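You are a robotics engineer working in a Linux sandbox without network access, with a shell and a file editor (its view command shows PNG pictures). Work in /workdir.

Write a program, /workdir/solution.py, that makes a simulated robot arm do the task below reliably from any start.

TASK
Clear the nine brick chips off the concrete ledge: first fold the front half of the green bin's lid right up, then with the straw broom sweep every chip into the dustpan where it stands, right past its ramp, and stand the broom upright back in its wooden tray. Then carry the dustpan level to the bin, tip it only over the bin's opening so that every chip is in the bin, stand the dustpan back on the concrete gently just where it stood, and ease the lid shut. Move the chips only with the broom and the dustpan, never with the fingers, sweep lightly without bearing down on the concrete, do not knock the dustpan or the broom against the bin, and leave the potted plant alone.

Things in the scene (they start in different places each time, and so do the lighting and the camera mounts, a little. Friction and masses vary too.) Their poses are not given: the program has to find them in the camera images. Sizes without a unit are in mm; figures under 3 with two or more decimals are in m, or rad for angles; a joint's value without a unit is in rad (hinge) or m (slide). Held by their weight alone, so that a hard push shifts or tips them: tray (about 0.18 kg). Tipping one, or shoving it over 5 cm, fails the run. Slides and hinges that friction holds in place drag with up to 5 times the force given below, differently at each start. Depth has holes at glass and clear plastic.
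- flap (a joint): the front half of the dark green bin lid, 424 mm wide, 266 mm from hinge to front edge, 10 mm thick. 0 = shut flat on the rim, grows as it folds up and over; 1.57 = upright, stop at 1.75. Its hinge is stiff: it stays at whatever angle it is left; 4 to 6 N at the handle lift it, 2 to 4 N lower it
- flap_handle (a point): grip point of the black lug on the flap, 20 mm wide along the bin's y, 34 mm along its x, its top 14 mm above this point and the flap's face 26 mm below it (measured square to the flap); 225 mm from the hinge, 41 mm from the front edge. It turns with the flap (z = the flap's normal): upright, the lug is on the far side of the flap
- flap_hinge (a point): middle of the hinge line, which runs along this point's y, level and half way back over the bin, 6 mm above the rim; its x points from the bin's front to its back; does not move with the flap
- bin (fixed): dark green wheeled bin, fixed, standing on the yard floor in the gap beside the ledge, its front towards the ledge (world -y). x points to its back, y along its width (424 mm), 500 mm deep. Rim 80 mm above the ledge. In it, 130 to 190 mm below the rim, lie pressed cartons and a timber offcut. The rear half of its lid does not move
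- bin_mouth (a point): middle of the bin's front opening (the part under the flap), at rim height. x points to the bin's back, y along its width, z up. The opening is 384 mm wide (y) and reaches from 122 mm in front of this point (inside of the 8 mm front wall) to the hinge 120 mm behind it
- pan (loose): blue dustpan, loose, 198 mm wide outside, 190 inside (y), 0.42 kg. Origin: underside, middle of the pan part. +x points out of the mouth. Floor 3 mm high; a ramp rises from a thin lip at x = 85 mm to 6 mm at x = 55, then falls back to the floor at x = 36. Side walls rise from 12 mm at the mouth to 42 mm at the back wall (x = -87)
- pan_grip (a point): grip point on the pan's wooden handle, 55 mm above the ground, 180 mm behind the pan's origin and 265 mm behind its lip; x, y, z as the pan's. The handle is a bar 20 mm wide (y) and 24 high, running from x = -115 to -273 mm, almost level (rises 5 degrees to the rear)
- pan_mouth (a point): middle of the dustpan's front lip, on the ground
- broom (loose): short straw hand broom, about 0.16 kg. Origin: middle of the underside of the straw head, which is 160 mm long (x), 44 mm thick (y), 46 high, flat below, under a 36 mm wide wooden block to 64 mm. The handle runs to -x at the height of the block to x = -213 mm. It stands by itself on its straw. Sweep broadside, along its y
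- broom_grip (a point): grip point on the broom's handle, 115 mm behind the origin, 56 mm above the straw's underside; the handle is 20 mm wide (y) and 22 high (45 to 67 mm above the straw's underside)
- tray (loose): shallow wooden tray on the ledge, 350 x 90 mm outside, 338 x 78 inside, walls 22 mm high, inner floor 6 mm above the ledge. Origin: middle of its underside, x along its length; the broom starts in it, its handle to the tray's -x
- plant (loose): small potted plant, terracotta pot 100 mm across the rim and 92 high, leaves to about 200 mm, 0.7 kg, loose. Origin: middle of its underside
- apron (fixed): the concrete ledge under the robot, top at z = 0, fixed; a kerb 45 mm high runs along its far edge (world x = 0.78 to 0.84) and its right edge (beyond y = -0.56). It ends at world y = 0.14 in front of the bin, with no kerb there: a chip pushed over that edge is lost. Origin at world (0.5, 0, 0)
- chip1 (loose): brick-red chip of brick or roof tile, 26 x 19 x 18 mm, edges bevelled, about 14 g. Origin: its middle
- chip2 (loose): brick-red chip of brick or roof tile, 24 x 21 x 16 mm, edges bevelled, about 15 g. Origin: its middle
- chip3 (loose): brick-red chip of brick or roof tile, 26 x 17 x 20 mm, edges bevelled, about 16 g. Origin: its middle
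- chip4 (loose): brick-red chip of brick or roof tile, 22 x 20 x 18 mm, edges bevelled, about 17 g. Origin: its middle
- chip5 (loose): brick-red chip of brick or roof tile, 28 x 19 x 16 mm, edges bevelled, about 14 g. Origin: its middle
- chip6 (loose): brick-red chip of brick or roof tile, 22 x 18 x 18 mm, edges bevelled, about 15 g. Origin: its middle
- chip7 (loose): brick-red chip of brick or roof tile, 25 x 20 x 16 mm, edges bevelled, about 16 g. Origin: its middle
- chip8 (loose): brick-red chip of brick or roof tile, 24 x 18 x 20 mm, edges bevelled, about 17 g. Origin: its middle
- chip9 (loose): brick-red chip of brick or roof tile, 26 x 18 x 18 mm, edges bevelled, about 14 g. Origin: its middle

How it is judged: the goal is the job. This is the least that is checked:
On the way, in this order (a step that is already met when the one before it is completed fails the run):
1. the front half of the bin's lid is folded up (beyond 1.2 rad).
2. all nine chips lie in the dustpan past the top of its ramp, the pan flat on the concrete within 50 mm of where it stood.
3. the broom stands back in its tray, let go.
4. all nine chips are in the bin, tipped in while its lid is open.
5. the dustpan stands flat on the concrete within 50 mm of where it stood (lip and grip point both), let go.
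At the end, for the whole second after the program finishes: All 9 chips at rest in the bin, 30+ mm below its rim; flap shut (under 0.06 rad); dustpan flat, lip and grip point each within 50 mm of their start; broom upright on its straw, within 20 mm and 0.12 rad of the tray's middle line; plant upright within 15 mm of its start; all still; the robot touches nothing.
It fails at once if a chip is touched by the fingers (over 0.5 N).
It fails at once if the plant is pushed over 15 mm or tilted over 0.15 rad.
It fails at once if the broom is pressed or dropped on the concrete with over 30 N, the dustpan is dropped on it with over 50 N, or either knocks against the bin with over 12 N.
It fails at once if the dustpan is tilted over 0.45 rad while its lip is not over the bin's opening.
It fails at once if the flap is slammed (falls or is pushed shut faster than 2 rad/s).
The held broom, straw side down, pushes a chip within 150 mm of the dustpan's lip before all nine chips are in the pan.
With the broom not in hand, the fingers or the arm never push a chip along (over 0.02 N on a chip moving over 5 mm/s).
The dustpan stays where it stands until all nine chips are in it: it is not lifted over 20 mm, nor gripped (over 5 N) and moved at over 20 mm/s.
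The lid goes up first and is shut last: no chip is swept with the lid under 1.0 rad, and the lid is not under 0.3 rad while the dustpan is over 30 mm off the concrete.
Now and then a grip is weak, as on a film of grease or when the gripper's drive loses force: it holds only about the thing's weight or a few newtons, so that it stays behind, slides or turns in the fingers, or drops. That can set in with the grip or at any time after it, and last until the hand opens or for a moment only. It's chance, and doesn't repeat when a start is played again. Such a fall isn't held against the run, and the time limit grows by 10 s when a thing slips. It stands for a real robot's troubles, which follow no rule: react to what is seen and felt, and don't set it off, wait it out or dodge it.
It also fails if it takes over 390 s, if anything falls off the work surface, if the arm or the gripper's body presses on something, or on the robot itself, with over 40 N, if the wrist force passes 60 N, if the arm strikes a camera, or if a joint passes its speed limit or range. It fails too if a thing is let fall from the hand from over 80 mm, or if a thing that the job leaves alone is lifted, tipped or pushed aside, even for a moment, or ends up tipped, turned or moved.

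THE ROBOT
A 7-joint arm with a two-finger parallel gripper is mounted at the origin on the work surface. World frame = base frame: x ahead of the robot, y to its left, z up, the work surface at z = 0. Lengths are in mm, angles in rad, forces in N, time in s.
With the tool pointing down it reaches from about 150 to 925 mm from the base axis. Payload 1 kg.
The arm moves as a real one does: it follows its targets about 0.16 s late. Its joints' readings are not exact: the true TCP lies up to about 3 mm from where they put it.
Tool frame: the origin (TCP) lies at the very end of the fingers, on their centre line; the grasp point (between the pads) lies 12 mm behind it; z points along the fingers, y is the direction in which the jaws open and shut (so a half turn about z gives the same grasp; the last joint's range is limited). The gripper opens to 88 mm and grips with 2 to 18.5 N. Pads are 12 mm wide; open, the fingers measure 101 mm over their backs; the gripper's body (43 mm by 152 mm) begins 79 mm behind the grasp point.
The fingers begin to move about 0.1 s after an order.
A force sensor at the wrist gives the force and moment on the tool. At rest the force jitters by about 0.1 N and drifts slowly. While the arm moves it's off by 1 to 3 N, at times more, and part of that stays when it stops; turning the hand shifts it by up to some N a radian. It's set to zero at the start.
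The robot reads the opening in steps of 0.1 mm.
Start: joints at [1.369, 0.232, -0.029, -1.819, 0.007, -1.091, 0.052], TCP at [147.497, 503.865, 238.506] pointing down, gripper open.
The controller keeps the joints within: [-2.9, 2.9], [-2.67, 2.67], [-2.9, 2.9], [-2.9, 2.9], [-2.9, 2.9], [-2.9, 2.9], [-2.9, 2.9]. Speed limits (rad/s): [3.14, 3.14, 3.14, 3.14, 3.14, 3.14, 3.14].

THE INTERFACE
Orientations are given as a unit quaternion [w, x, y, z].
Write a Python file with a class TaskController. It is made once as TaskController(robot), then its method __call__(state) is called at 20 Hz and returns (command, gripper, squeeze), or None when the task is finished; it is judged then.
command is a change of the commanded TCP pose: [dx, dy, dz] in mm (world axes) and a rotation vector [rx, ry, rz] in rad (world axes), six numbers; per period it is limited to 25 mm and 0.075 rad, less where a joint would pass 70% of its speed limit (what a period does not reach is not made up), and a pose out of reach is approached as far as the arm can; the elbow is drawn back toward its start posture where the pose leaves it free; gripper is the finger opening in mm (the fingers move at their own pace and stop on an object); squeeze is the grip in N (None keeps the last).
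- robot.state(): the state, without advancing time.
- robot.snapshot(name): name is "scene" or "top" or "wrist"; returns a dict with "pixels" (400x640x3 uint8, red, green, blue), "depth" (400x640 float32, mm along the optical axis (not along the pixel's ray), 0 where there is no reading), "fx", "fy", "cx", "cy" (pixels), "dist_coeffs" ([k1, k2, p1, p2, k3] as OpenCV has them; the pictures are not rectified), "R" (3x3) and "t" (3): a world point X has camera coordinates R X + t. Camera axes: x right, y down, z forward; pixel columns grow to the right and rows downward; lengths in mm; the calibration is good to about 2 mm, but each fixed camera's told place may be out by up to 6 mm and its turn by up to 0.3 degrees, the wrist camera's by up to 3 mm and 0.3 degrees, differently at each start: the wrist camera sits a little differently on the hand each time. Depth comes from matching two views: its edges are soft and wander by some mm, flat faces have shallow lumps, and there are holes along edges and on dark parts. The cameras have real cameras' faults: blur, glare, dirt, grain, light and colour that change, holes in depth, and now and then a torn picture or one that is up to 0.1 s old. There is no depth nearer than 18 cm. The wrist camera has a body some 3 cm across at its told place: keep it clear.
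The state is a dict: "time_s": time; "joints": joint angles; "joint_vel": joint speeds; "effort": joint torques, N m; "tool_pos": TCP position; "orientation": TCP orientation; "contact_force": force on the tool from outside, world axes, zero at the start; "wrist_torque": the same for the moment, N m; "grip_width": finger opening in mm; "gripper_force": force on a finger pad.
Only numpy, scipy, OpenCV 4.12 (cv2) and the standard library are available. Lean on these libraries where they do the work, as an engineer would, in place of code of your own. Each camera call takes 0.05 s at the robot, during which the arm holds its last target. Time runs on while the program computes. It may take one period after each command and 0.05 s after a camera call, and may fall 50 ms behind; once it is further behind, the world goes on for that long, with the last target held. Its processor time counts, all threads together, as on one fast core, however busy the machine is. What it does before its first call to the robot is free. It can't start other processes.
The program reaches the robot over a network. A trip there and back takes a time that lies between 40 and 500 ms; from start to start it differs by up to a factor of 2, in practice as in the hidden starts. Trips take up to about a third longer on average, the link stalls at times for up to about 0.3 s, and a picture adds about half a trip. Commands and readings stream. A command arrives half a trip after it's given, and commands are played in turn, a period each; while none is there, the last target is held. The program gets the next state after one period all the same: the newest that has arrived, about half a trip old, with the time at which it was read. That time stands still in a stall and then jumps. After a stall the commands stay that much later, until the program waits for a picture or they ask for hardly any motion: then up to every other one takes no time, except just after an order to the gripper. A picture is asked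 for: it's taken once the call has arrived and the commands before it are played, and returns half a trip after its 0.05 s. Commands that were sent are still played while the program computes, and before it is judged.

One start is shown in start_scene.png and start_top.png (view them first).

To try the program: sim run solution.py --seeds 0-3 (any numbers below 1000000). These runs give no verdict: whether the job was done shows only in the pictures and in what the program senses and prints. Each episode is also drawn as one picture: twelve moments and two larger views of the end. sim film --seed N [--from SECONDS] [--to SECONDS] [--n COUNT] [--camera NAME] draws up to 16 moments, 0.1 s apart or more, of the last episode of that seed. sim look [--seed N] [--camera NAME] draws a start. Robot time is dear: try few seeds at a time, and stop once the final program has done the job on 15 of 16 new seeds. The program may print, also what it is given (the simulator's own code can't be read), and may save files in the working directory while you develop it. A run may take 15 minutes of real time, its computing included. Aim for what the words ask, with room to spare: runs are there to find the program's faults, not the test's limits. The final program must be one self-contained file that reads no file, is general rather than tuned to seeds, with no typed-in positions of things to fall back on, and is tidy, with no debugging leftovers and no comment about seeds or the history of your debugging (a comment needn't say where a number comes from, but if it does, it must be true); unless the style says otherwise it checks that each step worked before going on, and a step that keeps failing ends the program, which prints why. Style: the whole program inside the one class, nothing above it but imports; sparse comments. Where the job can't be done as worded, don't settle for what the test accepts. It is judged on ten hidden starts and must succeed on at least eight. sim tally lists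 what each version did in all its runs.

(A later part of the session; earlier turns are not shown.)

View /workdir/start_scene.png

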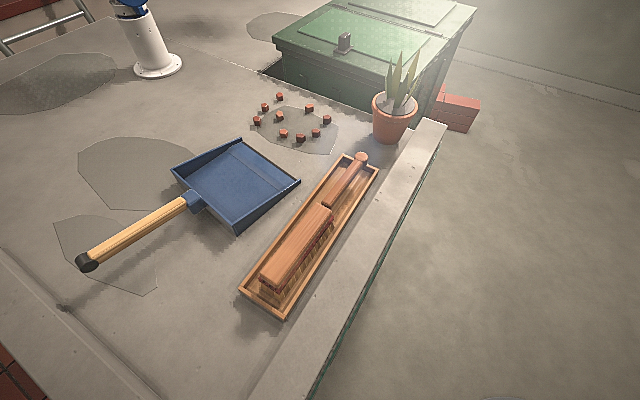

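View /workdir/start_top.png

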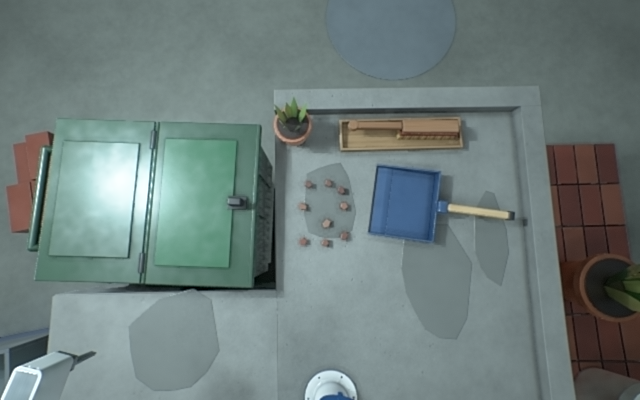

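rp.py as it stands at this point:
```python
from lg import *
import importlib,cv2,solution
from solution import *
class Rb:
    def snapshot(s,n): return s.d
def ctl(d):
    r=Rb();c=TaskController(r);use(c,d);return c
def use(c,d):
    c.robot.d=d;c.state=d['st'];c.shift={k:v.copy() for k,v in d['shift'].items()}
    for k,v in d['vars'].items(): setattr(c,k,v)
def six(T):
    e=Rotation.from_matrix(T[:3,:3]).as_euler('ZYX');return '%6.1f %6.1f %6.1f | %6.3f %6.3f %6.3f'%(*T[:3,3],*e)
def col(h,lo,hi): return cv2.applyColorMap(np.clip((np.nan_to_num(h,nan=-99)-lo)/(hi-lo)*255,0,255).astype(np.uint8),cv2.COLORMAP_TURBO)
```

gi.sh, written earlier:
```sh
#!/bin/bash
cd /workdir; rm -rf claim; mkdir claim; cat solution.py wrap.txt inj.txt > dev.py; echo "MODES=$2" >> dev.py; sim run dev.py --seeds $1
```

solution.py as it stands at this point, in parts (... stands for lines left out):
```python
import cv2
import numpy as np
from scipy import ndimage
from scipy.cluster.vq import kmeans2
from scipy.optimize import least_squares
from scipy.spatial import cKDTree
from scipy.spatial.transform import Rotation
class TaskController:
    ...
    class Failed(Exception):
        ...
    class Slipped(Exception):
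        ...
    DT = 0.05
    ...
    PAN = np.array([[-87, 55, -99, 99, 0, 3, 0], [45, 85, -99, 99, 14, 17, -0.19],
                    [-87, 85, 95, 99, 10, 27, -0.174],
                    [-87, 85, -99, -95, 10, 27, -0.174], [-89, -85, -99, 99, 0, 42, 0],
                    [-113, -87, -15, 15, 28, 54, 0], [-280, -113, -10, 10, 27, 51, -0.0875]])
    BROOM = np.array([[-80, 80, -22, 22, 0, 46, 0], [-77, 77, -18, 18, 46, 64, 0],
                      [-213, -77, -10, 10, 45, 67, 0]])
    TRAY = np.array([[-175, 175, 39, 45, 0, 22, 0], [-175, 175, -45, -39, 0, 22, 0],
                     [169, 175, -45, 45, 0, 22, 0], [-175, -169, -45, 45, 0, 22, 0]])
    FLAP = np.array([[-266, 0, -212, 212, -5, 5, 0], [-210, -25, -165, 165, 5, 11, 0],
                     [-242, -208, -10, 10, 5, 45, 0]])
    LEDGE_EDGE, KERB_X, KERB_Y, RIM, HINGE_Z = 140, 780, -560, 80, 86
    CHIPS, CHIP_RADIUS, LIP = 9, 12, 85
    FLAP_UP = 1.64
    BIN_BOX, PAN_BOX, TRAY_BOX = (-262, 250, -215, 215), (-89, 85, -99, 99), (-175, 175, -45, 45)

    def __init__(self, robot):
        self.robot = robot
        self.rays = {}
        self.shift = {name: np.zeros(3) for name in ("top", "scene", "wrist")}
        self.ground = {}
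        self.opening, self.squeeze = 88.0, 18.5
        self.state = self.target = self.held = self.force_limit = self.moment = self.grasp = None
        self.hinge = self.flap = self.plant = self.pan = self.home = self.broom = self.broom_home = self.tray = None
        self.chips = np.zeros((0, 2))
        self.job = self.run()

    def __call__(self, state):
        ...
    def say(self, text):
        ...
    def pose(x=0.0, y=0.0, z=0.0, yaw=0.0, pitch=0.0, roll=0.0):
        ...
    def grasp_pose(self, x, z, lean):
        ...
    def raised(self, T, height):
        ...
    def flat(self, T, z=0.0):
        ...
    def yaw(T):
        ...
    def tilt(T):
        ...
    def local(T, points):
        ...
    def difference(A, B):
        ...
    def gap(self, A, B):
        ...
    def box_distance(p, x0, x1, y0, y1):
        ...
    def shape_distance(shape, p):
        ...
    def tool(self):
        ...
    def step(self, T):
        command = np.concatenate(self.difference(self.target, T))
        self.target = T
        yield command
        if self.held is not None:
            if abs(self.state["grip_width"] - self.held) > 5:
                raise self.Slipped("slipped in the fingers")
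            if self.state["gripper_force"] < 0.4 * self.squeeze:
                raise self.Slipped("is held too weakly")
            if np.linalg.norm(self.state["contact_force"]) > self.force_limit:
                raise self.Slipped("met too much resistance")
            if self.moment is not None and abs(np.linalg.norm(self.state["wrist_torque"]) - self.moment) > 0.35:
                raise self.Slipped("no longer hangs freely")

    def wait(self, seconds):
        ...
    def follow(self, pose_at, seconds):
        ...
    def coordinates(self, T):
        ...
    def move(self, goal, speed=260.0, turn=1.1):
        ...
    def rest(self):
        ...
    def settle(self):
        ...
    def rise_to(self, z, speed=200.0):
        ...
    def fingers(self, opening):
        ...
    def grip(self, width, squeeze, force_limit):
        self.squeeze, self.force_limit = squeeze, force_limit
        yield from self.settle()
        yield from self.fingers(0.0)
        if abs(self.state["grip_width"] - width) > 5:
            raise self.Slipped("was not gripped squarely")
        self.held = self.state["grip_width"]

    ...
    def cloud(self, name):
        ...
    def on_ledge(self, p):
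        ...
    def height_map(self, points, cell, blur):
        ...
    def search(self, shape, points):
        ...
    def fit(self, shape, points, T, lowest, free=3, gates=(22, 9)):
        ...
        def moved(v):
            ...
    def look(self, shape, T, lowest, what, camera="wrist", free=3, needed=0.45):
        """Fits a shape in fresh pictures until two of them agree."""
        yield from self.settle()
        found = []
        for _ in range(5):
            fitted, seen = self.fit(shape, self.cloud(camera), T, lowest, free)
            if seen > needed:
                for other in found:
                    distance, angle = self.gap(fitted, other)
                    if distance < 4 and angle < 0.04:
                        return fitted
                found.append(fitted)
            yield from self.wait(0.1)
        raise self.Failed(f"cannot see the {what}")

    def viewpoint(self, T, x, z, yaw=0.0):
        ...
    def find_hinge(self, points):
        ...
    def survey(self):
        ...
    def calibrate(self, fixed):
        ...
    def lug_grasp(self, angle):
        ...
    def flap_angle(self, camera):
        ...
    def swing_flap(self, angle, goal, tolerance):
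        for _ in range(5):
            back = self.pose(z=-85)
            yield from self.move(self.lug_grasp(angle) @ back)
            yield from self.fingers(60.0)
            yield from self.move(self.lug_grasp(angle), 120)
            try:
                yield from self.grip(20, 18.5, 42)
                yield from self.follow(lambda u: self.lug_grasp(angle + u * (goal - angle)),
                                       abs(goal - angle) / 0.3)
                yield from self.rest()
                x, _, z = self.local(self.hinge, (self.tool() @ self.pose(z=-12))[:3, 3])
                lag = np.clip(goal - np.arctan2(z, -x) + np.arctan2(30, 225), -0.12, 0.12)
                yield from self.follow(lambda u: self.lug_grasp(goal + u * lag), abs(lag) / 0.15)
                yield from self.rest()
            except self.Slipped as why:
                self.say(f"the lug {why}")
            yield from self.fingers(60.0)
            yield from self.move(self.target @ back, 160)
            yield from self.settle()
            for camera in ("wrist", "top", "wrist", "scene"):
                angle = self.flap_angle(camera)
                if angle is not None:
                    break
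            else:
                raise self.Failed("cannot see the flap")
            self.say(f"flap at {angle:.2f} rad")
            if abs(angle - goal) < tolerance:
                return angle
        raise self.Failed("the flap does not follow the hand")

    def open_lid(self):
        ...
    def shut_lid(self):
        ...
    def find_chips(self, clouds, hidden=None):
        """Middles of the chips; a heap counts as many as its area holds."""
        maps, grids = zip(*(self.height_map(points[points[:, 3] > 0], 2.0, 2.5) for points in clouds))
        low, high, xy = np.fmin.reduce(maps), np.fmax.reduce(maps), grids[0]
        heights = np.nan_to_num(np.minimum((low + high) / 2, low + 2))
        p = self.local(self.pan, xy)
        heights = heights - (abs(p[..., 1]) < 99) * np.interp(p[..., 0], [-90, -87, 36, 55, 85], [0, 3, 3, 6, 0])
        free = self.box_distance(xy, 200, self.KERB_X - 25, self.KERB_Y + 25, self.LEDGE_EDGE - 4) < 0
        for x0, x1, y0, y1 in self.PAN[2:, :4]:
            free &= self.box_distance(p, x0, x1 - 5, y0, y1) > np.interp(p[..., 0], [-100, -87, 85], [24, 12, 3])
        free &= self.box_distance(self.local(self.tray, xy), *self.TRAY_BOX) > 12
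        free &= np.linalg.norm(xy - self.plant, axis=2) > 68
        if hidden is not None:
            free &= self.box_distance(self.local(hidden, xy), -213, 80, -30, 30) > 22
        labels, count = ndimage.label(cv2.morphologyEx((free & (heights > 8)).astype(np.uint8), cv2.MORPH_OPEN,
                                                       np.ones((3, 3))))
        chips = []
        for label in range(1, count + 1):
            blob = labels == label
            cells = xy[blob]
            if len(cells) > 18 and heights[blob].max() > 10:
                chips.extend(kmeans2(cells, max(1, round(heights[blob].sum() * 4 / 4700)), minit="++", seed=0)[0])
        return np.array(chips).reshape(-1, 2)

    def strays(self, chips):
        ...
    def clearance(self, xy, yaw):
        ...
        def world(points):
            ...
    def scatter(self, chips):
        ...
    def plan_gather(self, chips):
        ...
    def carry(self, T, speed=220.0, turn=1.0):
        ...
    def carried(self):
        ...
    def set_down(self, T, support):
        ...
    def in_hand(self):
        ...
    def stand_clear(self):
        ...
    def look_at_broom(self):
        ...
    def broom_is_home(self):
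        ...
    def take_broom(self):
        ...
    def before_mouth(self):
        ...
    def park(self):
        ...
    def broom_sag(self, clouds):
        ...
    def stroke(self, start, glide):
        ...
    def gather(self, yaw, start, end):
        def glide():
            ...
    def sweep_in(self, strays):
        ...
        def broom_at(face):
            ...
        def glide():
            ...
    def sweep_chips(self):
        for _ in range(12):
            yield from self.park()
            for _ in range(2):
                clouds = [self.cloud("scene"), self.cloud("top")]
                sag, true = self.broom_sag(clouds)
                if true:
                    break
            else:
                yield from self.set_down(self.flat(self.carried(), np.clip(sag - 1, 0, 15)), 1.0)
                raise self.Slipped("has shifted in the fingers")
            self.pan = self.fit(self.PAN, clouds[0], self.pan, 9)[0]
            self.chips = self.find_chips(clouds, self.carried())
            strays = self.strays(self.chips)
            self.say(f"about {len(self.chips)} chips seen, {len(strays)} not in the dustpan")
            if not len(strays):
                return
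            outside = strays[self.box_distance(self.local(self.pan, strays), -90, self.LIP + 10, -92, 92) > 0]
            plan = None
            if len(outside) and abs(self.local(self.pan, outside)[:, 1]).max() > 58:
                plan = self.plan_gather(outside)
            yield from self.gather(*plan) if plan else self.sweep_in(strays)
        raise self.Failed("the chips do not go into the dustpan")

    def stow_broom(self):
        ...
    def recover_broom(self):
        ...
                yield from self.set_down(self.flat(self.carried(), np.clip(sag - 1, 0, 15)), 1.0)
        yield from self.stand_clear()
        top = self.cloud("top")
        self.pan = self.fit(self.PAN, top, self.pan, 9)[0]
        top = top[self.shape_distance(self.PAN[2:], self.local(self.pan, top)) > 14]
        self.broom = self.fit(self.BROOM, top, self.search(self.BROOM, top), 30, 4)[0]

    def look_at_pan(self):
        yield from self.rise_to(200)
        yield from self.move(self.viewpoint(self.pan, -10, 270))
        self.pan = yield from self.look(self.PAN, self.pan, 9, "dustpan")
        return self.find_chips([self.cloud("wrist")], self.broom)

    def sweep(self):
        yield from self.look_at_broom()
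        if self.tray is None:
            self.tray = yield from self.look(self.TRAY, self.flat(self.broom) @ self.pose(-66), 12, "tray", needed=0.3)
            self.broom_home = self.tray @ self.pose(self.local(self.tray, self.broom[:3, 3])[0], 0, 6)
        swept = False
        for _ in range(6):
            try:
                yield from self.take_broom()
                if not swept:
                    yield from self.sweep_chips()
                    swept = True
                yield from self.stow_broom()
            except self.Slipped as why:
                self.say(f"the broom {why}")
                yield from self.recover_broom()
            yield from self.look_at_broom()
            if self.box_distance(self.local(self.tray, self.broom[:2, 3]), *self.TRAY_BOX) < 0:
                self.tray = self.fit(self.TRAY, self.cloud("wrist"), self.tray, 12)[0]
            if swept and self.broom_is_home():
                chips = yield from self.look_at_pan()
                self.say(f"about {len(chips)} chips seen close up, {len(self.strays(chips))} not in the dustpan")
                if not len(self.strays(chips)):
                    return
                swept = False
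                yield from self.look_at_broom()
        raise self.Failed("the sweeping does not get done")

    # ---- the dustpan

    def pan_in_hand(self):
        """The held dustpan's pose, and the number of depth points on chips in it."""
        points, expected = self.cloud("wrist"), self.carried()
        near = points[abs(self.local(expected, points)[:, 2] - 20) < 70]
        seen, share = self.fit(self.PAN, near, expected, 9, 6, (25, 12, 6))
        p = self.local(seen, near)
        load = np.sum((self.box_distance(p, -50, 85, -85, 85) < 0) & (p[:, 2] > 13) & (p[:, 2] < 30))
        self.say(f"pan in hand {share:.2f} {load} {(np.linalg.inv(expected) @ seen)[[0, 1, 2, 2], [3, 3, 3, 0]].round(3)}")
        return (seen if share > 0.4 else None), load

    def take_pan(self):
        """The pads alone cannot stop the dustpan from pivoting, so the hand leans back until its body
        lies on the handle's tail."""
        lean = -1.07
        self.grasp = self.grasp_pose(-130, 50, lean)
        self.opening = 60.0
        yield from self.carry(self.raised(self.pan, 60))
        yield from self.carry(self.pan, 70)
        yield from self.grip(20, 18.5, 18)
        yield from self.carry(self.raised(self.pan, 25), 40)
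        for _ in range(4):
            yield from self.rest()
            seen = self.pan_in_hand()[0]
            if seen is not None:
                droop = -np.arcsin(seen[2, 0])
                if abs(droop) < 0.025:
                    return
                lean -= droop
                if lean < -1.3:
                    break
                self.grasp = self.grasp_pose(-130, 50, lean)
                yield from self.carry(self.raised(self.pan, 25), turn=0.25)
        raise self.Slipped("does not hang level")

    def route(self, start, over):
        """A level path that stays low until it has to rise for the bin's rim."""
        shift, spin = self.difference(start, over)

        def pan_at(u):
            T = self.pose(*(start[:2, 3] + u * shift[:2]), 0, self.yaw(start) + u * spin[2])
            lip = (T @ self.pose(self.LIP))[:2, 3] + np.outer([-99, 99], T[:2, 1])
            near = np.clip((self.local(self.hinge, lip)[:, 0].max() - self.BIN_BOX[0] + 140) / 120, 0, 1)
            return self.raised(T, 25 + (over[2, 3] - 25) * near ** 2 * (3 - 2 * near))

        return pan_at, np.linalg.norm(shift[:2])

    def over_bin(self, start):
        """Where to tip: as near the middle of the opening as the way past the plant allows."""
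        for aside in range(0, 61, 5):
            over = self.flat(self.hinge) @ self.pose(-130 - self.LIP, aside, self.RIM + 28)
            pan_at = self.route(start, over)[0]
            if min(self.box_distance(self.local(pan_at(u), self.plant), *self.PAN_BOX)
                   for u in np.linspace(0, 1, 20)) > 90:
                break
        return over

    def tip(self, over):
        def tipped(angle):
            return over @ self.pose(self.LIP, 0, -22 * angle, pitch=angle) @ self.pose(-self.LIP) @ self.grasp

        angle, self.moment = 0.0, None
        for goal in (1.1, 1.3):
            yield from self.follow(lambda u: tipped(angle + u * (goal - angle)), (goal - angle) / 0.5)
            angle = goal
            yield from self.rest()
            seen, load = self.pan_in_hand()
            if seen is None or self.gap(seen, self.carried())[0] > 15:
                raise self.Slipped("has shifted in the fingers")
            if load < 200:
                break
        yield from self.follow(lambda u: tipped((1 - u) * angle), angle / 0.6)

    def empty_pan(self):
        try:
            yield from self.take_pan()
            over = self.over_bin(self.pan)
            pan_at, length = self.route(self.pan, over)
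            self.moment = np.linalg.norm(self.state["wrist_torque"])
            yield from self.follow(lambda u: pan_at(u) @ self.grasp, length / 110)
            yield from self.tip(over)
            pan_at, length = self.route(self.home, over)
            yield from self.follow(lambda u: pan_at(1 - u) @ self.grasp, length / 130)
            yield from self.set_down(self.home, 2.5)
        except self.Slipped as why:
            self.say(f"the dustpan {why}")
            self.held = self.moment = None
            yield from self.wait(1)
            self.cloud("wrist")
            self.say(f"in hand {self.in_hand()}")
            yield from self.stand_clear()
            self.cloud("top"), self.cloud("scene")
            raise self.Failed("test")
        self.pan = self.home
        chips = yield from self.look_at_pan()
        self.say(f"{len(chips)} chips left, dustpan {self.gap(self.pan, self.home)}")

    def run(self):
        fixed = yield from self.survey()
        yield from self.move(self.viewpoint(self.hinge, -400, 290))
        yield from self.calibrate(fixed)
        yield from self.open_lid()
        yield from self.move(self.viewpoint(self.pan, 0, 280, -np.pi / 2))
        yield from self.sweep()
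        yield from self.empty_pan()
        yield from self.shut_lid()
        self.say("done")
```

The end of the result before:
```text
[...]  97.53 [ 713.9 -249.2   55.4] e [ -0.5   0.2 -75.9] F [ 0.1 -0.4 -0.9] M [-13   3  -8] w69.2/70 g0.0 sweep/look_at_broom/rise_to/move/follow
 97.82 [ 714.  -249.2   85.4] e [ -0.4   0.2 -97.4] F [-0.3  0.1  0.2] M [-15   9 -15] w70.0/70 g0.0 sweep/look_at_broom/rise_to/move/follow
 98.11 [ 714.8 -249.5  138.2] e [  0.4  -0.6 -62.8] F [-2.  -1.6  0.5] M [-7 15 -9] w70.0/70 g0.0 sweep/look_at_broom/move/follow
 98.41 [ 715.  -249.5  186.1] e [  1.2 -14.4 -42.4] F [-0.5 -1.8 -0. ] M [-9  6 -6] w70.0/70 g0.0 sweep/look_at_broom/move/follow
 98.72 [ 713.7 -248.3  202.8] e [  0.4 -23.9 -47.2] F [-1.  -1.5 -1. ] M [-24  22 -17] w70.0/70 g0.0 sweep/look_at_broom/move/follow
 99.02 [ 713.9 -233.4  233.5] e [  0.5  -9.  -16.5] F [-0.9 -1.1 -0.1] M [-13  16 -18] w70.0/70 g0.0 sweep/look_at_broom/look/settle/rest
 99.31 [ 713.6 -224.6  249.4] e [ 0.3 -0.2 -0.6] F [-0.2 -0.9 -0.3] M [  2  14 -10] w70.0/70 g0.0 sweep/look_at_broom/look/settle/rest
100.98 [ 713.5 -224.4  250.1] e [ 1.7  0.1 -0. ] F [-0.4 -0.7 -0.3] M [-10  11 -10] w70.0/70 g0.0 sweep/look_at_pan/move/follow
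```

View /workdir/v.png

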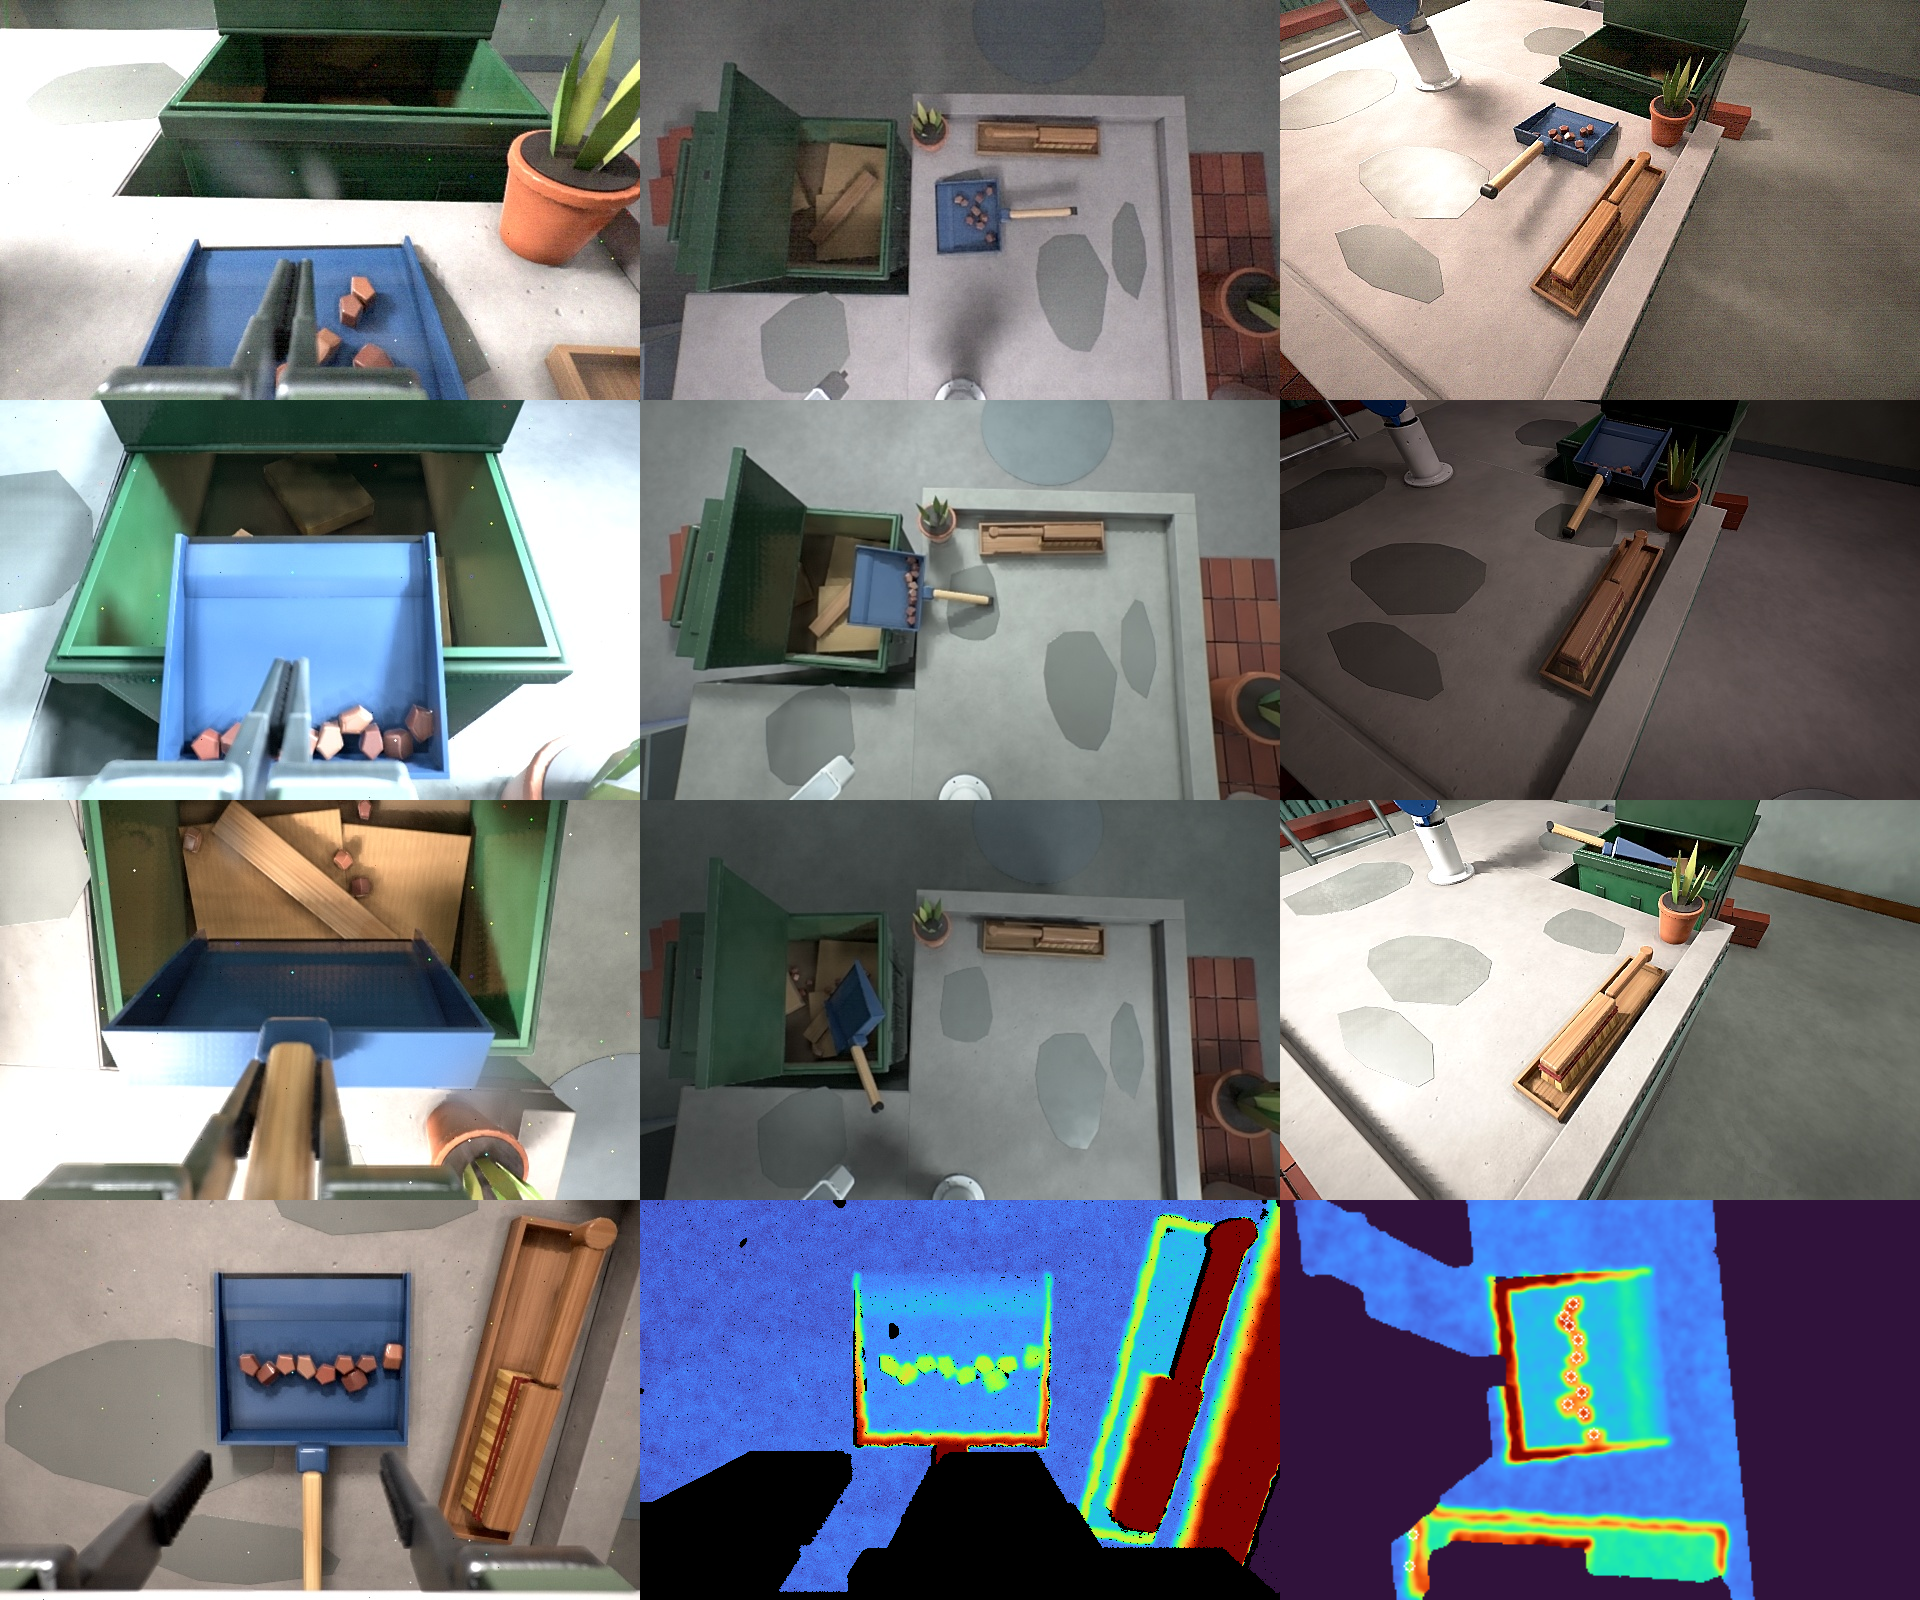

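```bash
cd /workdir; python3 - <<'E'
s=open('solution.py').read()
def rep(a,b):
    global s
    assert a in s,a
    s=s.replace(a,b)
def between(a,b,new):
    global s
    i=s.index(a);j=s.index(b,i) if b else len(s);s=s[:i]+new+s[j:]
rep("*self.TRAY_BOX) > 12","*self.TRAY_BOX) > 22")
rep("    FLAP_UP = 1.64\n","    FLAP_UP, LOW, HIGH = 1.64, 25, 108\n")
rep('''            if self.state["gripper_force"] < 0.4 * self.squeeze:''','''            if self.state["gripper_force"] < self.least_pinch:''')
rep("self.squeeze, self.force_limit = squeeze, force_limit","self.squeeze, self.least_pinch, self.force_limit = squeeze, 0.4 * squeeze, force_limit")
rep("self.force_limit = self.moment = self.grasp = None","self.least_pinch = self.force_limit = self.moment = self.grasp = None")
rep("        for _ in range(5):\n            back = self.pose(z=-85)\n","        back = self.pose(z=-85)\n        for _ in range(7):\n")
rep('''            self.chips = self.find_chips(clouds, self.carried())
            strays = self.strays(self.chips)
''','''            chips = self.find_chips(clouds, self.carried())
            if count > 0 or len(self.strays(chips)):
                self.chips = chips
            strays = self.strays(self.chips)
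''')
rep("        for _ in range(12):\n            yield from self.park()","        for count in range(12):\n            yield from self.park()")
between("    def look_at_pan","    def sweep(self)",'''    def look_at_pan(self):
        """Finds the chips in and around the dustpan close up, and those further off with the fixed cameras."""
        yield from self.rise_to(200)
        yield from self.move(self.viewpoint(self.pan, -10, 270))
        self.pan = yield from self.look(self.PAN, self.pan, 9, "dustpan")
        for _ in range(2):
            near = self.find_chips([self.cloud("wrist")], self.broom)
            far = self.find_chips([self.cloud("scene"), self.cloud("top")], self.broom)
            self.chips = np.vstack([near[self.box_distance(self.local(self.pan, near), *self.PAN_BOX) < 20],
                                    far[self.box_distance(self.local(self.pan, far), *self.PAN_BOX) >= 20]])
            if not len(self.strays(self.chips)):
                break
        self.say(f"about {len(self.chips)} chips seen close up, {len(self.strays(self.chips))} not in the dustpan")

''')
rep('''                chips = yield from self.look_at_pan()
                self.say(f"about {len(chips)} chips seen close up, {len(self.strays(chips))} not in the dustpan")
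                if not len(self.strays(chips)):''','''                yield from self.look_at_pan()
                if not len(self.strays(self.chips)):''')
between("    def pan_in_hand",None,'''    def pan_in_hand(self):
        """The held dustpan's pose or None, and whether chips show in it."""
        for _ in range(2):
            points, expected = self.cloud("wrist"), self.carried()
            points = points[abs(self.local(expected, points)[:, 2]) < 110]
            seen, share = self.fit(self.PAN, points, expected, 9, 6, (45, 25, 12, 6))
            if share > 0.45:
                p = self.local(seen, points)
                return seen, np.sum((self.box_distance(p, -50, 85, -85, 85) < 0) & (abs(p[:, 2] - 21) < 8)) > 200
        return None, True

    def lip_reach(self, T):
        """How far the foremost corner of the lip is past the front of the bin."""
        corners = np.array([[self.LIP, -99, 0, 1], [self.LIP, 99, 0, 1]]) @ T.T
        return self.local(self.hinge, corners)[:, 0].max() - self.BIN_BOX[0]

    def swivel(self, goal, turn):
        """Turns the dustpan about its lip."""
        start = self.carried() @ self.pose(self.LIP)
        shift, spin = self.difference(start, goal @ self.pose(self.LIP))

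        def hand_at(u):
            T = self.pose(*(start[:3, 3] + u * shift))
            T[:3, :3] = Rotation.from_rotvec(u * spin).as_matrix() @ start[:3, :3]
            return T @ self.pose(-self.LIP) @ self.grasp

        yield from self.follow(hand_at, max(np.linalg.norm(spin) / turn, np.linalg.norm(shift) / 60))

    def level_pan(self):
        """Brings the held dustpan from however it lies to level and clear of the ledge or the rim."""
        T = self.carried()
        lip = (T @ self.pose(self.LIP))[:3, 3]
        inside = self.local(self.hinge, lip)[0] - self.BIN_BOX[0]
        if inside > 25 and lip[2] < self.RIM:
            yield from self.carry(T @ self.pose(z=10), 30)
            back = np.clip((inside - 150) / max(T[2, 2], 0.3), 0, 120)
            yield from self.carry(T @ self.pose(-back, 0, 12), 50)
            lip = (self.carried() @ self.pose(self.LIP))[:3, 3]
            yield from self.carry(self.raised(self.carried(), max(self.RIM + 12 - lip[2], 0)), 60)
        if inside > 0 and lip[2] > self.RIM - 15 or inside > 25:
            lip_pose = self.flat(self.carried() @ self.pose(self.LIP), self.HIGH)
            yield from self.swivel(lip_pose @ self.pose(-self.LIP), 0.5)
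        else:
            back = self.flat(T, self.LOW) @ self.pose(-max(self.lip_reach(self.flat(T)) + 20, 0))
            yield from self.carry(back, 40, 0.4)

    def take_pan(self):
        """The pads alone cannot stop the dustpan from pivoting, so the hand leans back until its body
        lies on the handle's tail."""
        lean = -1.07
        self.grasp = self.grasp_pose(-130, 50, lean)
        self.opening = 60.0
        if self.tilt(self.pan) > 0.05:
            yield from self.move(self.raised(self.pan @ self.pose(z=50) @ self.grasp, 70), 200, 0.8)
            yield from self.carry(self.pan @ self.pose(-25, 0, 60), 100)
            self.pan = yield from self.look(self.PAN, self.pan, 9, "dustpan", free=6, needed=0.35)
        yield from self.carry(self.pan @ self.pose(z=60))
        yield from self.carry(self.pan, 70)
        yield from self.grip(20, 18.5, 18)
        yield from self.level_pan()
        level = self.carried()
        for _ in range(4):
            yield from self.rest()
            seen = self.pan_in_hand()[0]
            droop = np.inf if seen is None else -np.arcsin(seen[2, 0])
            if abs(droop) < 0.025:
                return
            lean -= droop
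            if lean < -1.3:
                break
            self.grasp = self.grasp_pose(-130, 50, lean)
            yield from self.carry(level, turn=0.25)
        raise self.Slipped("does not hang level")

    def route(self, start, end):
        """A level path that stays low except where it has to clear the bin's rim."""
        shift, spin = self.difference(self.flat(start), self.flat(end))

        def pan_at(u):
            T = self.pose(*(start[:2, 3] + u * shift[:2]), 0, self.yaw(start) + u * spin[2])
            near = np.clip((self.lip_reach(T) + 140) / 120, 0, 1)
            return self.raised(T, self.LOW + (self.HIGH - self.LOW) * near ** 2 * (3 - 2 * near))

        return pan_at, np.linalg.norm(shift)

    def convey(self, end):
        pan_at, length = self.route(self.carried(), end)
        if self.gap(self.carried(), pan_at(0))[0] > 2:
            yield from self.carry(pan_at(0), 70)
        yield from self.rest()
        self.moment = np.linalg.norm(self.state["wrist_torque"])
        yield from self.follow(lambda u: pan_at(u) @ self.grasp, max(length / 115, 0.5))
        self.moment = None

    def over_bin(self):
        """Where to tip: as near the middle of the opening as the way past the plant allows."""
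        for aside in range(0, 61, 5):
            over = self.flat(self.hinge, self.HIGH) @ self.pose(-130 - self.LIP, aside)
            paths = [self.route(start, over)[0] for start in (self.carried(), self.home)]
            if min(self.box_distance(self.local(pan_at(u), self.plant), *self.PAN_BOX)
                   for pan_at in paths for u in np.linspace(0, 1, 15)) > 90:
                break
        return over

    def tip(self):
        over = self.over_bin()
        yield from self.convey(over)
        for angle in (1.1, 1.3):
            yield from self.swivel(over @ self.pose(self.LIP, 0, -22 * angle, pitch=angle) @ self.pose(-self.LIP), 0.5)
            yield from self.rest()
            seen, loaded = self.pan_in_hand()
            if seen is None or self.gap(seen, self.carried())[0] > 12:
                raise self.Slipped("has shifted in the fingers")
            if not loaded:
                break
        yield from self.swivel(over, 0.6)

    def return_pan(self):
        yield from self.convey(self.home)
        yield from self.set_down(self.home, 2.5)
        self.pan = self.home

    def hunt_pan(self, points, last):
        """Best pose of a dropped dustpan near where it was last held, at any pitch."""
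        cell, size = 7.0, np.array([130, 80, 64])
        corner = self.flat(last) @ self.pose(*-size[:2] * cell / 2 - [80, 0], -60)
        index = (self.local(corner, points) / cell).round().astype(int)
        empty = np.ones(size, bool)
        empty[tuple(index[((index >= 0) & (index < size)).all(axis=1)].T)] = False
        closeness = np.exp(-(ndimage.distance_transform_edt(empty) / 1.3) ** 2).ravel()
        model = np.array([(x, y, 3) for x in range(-60, 81, 35) for y in range(-80, 81, 40)]
                         + [(x, y, 23 - 0.174 * x) for x in range(-80, 61, 28) for y in (-97, 97)]
                         + [(-87, y, 38) for y in range(-80, 81, 32)]
                         + [(x, 0, 51 - 0.0875 * x) for x in range(-275, -110, 7)])
        places = np.mgrid[50:95:2, 32:49:2, 4:34:2].reshape(3, -1).T
        strides, best = np.array([size[1] * size[2], size[2], 1]), (0.0, None)
        for yaw in np.arange(-0.45, 0.46, 0.15):
            for pitch in np.arange(-0.72, 1.4, 0.12):
                offsets = (model @ self.pose(yaw=yaw, pitch=pitch)[:3, :3].T / cell).round().astype(int)
                score = closeness.take((places @ strides)[:, None] + offsets @ strides, mode="clip").mean(axis=1)
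                if score.max() > best[0]:
                    best = score.max(), corner @ self.pose(*places[score.argmax()] * cell, yaw, pitch)
        return self.fit(self.PAN, points, best[1], 9, 6, (16, 9))[0] if best[0] > 0.55 else None

    def recover_pan(self):
        self.held = self.moment = None
        yield from self.rest()
        if self.in_hand():
            self.held, self.least_pinch, self.force_limit = self.state["grip_width"], 0.0, 22
            try:
                if self.carried()[2, 3] < self.LOW + 5 and self.tilt(self.carried()) < 0.1:
                    yield from self.set_down(self.flat(self.carried()), 2.0)
                elif self.tilt(self.carried()) > 0.05 and self.gap(self.carried(), self.pan)[0] < 10:
                    yield from self.fingers(65.0)
                else:
                    seen = self.pan_in_hand()[0]
                    if seen is not None:
                        self.grasp = np.linalg.inv(seen) @ self.target
                    yield from self.level_pan()
                    yield from self.return_pan()
            except self.Slipped as why:
                self.say(f"the dustpan {why}")
                self.held = self.moment = None
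                yield from self.rest()
                if self.in_hand():
                    raise self.Failed("the dustpan is stuck")
        last = self.carried()
        yield from self.stand_clear()
        for _ in range(2):
            found = self.hunt_pan(self.cloud("top"), last)
            if found is not None and abs(found[2, 1]) < 0.35:
                self.pan = self.flat(found) if self.tilt(found) < 0.12 and found[2, 3] < 15 else found
                return
        raise self.Failed("the dustpan has fallen where it cannot be taken up")

    def pan_is_home(self):
        return all(self.gap(self.pan @ self.pose(x), self.home @ self.pose(x))[0] < 20 for x in (self.LIP, -180))

    def empty_pan(self):
        loaded = True
        for _ in range(6):
            try:
                yield from self.take_pan()
                if loaded:
                    yield from self.tip()
                    loaded = False
                yield from self.return_pan()
            except self.Slipped as why:
                self.say(f"the dustpan {why}")
                yield from self.recover_pan()
            if self.tilt(self.pan) < 0.05:
                yield from self.look_at_pan()
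                loaded = (self.box_distance(self.local(self.pan, self.chips), *self.PAN_BOX) < 0).any()
                if not loaded and self.pan_is_home():
                    return
        raise self.Failed("the dustpan does not get emptied and put back")

    # ---- the job

    def run(self):
        fixed = yield from self.survey()
        yield from self.move(self.viewpoint(self.hinge, -400, 290))
        yield from self.calibrate(fixed)
        yield from self.open_lid()
        yield from self.move(self.viewpoint(self.pan, 0, 280, -np.pi / 2))
        for _ in range(3):
            yield from self.sweep()
            yield from self.empty_pan()
            if not len(self.chips):
                break
        else:
            raise self.Failed("chips are still left on the ledge")
        yield from self.shut_lid()
        self.say("done")
''')
open('solution.py','w').write(s)
E
cat > t5.py <<'E'
from rp import *
import time
for k in ('19359','19360','19358'):
    L,S,M=load(k);c=ctl(S[-3]);last=c.carried();use(c,S[-2]);p=c.cloud('top');t=time.process_time();P=c.hunt_pan(p,last)
    print(six(last),'->',None if P is None else six(P),time.process_time()-t)
E
python3 t5.py
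```

```text
 503.7   43.1   96.1 |  1.600  0.000  0.000 ->  499.7  -12.8   13.0 |  1.618 -0.065  0.021 0.56814699
 543.0  249.6  128.3 |  1.526  0.330  0.000 ->  539.1  220.9   86.5 |  1.543 -0.501 -0.002 0.6402048690000002
 536.0  293.9  159.5 |  1.624  1.097  0.000 ->  518.0  107.6  -18.0 |  1.924 -0.240  0.000 0.46717713299999986
```

```bash
cd /workdir; python3 - <<'E'
s=open('solution.py').read()
def rep(a,b):
    global s
    assert a in s,a
    s=s.replace(a,b)
rep('''                score = closeness.take((places @ strides)[:, None] + offsets @ strides, mode="clip").mean(axis=1)
''','''                match = closeness.take((places @ strides)[:, None] + offsets @ strides, mode="clip")
                score = match[:, model[:, 0] > -100].mean(axis=1) * match[:, model[:, 0] < -100].mean(axis=1)
''')
rep('''        return self.fit(self.PAN, points, best[1], 9, 6, (16, 9))[0] if best[0] > 0.55 else None
''','''        score, T = best
        print(score)
        if score < 0.4:
            return None
        if self.tilt(T) < 0.15 and T[2, 3] < 20:
            return self.fit(self.PAN, points, self.flat(T), 9)[0]
        return self.fit(self.PAN, points, T, 9, 6, (16, 9))[0]
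''')
rep("self.pan = self.flat(found) if self.tilt(found) < 0.12 and found[2, 3] < 15 else found","self.pan = found")
open('solution.py','w').write(s)
E
python3 t5.py; sed -i '/^        print(score)$/d' solution.py
./gi.sh 22-25 "[\"'tip' in w and lip>-280\",\"'tip/swivel' in w and tilt>0.15\",\"'tip' in w and tilt>0.7\",\"'tip' in w and tilt>1.05\"]"
```

```text
0.5869424662116912
 503.7   43.1   96.1 |  1.600  0.000  0.000 ->  499.2  -12.9    0.0 |  1.620  0.000  0.000 0.480107987
0.6713025247345329
 543.0  249.6  128.3 |  1.526  0.330  0.000 ->  539.1  220.9   86.5 |  1.543 -0.501 -0.002 0.7015971510000001
0.36932674261177667
 536.0  293.9  159.5 |  1.624  1.097  0.000 -> None 0.4492022450000004
seed 22: stopped at 127.91 s: the arm or the gripper's body pressed on something with over 40 N (127.91 s, 1.3 s of it while the program computed)
  peaks (forces smoothed over 0.04 s; joint_speed as a share of its limit): {'wrist_N': 46.25, 'joint_speed': 0.5}
  printed:
    MODE 'tip/swivel' in w and tilt>0.15
    /workdir/runs/r1799222762_30663.pkl
    [ 34.3 s] flap at 1.63 rad
    [ 54.1 s] about 9 chips seen, 9 not in the dustpan
    [ 64.0 s] about 7 chips seen, 7 not in the dustpan
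    [ 80.2 s] about 9 chips seen, 0 not in the dustpan
    [ 99.7 s] about 10 chips seen close up, 0 not in the dustpan
    inject at 114.675
    [115.0 s] the dustpan is held too weakly
seed 23: ran (153.18 s, 1.91 s of it while the program computed)
  peaks (forces smoothed over 0.04 s; joint_speed as a share of its limit): {'wrist_N': 9.82, 'joint_speed': 0.5}
  printed:
    MODE 'tip' in w and tilt>0.7
    /workdir/runs/r1799222762_30667.pkl
    [ 37.5 s] flap at 1.64 rad
    [ 59.0 s] about 9 chips seen, 9 not in the dustpan
    [ 69.5 s] about 8 chips seen, 8 not in the dustpan
    [ 77.4 s] about 9 chips seen, 9 not in the dustpan
    [ 94.1 s] about 9 chips seen, 0 not in the dustpan
    [115.8 s] about 10 chips seen close up, 0 not in the dustpan
    inject at 134.45
    [134.9 s] the dustpan is held too weakly
    [151.5 s] giving up: cannot see the dustpan
seed 24: ran (150.33 s, 1.85 s of it while the program computed)
  peaks (forces smoothed over 0.04 s; joint_speed as a share of its limit): {'wrist_N': 12.81, 'joint_speed': 0.51}
  printed:
    MODE 'tip' in w and tilt>1.05
    /workdir/runs/r1799222763_30666.pkl
    [ 36.5 s] flap at 1.63 rad
    [ 57.5 s] about 9 chips seen, 9 not in the dustpan
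    [ 65.9 s] about 8 chips seen, 8 not in the dustpan
    [ 75.6 s] about 9 chips seen, 9 not in the dustpan
    [ 92.4 s] about 8 chips seen, 0 not in the dustpan
    [114.0 s] about 10 chips seen close up, 0 not in the dustpan
    inject at 132.5167
    [133.1 s] the dustpan is held too weakly
    [148.6 s] giving up: cannot see the dustpan
seed 25: ran (283.81 s, 2.98 s of it while the program computed)
  peaks (forces smoothed over 0.04 s; joint_speed as a share of its limit): {'wrist_N': 13.31, 'joint_speed': 0.52}
  printed:
    MODE 'tip' in w and lip>-280
    /workdir/runs/r1799222762_30668.pkl
    [ 34.2 s] flap at 1.63 rad
    [ 53.9 s] about 9 chips seen, 9 not in the dustpan
    [ 63.4 s] about 8 chips seen, 8 not in the dustpan
    [ 72.1 s] about 9 chips seen, 9 not in the dustpan
    [ 87.8 s] about 10 chips seen, 0 not in the dustpan
    [107.7 s] about 9 chips seen close up, 0 not in the dustpan
    inject at 120.8167
    [121.2 s] the dustpan is held too weakly
    [132.4 s] about 6 chips seen close up, 2 not in the dustpan
    [173.8 s] about 81 chips seen close up, 33 not in the dustpan
    [181.3 s] the dustpan was not gripped squarely
    [198.9 s] about 82 chips seen close up, 40 not in the dustpan
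    [206.6 s] the dustpan was not gripped squarely
    [228.8 s] about 80 chips seen close up, 37 not in the dustpan
    [236.3 s] the dustpan was not gripped squarely
    [253.4 s] about 80 chips seen close up, 37 not in the dustpan
    [261.3 s] the dustpan was not gripped squarely
    [279.0 s] about 82 chips seen close up, 36 not in the dustpan
    [279.0 s] giving up: the dustpan does not get emptied and put back
seed 22 drawn, picture: /workdir/pics/film_31_22.png
seed 23 drawn, picture: /workdir/pics/film_31_23.png
seed 24 drawn, picture: /workdir/pics/film_31_24.png
seed 25 drawn, picture: /workdir/pics/film_31_25.png
4 run
```

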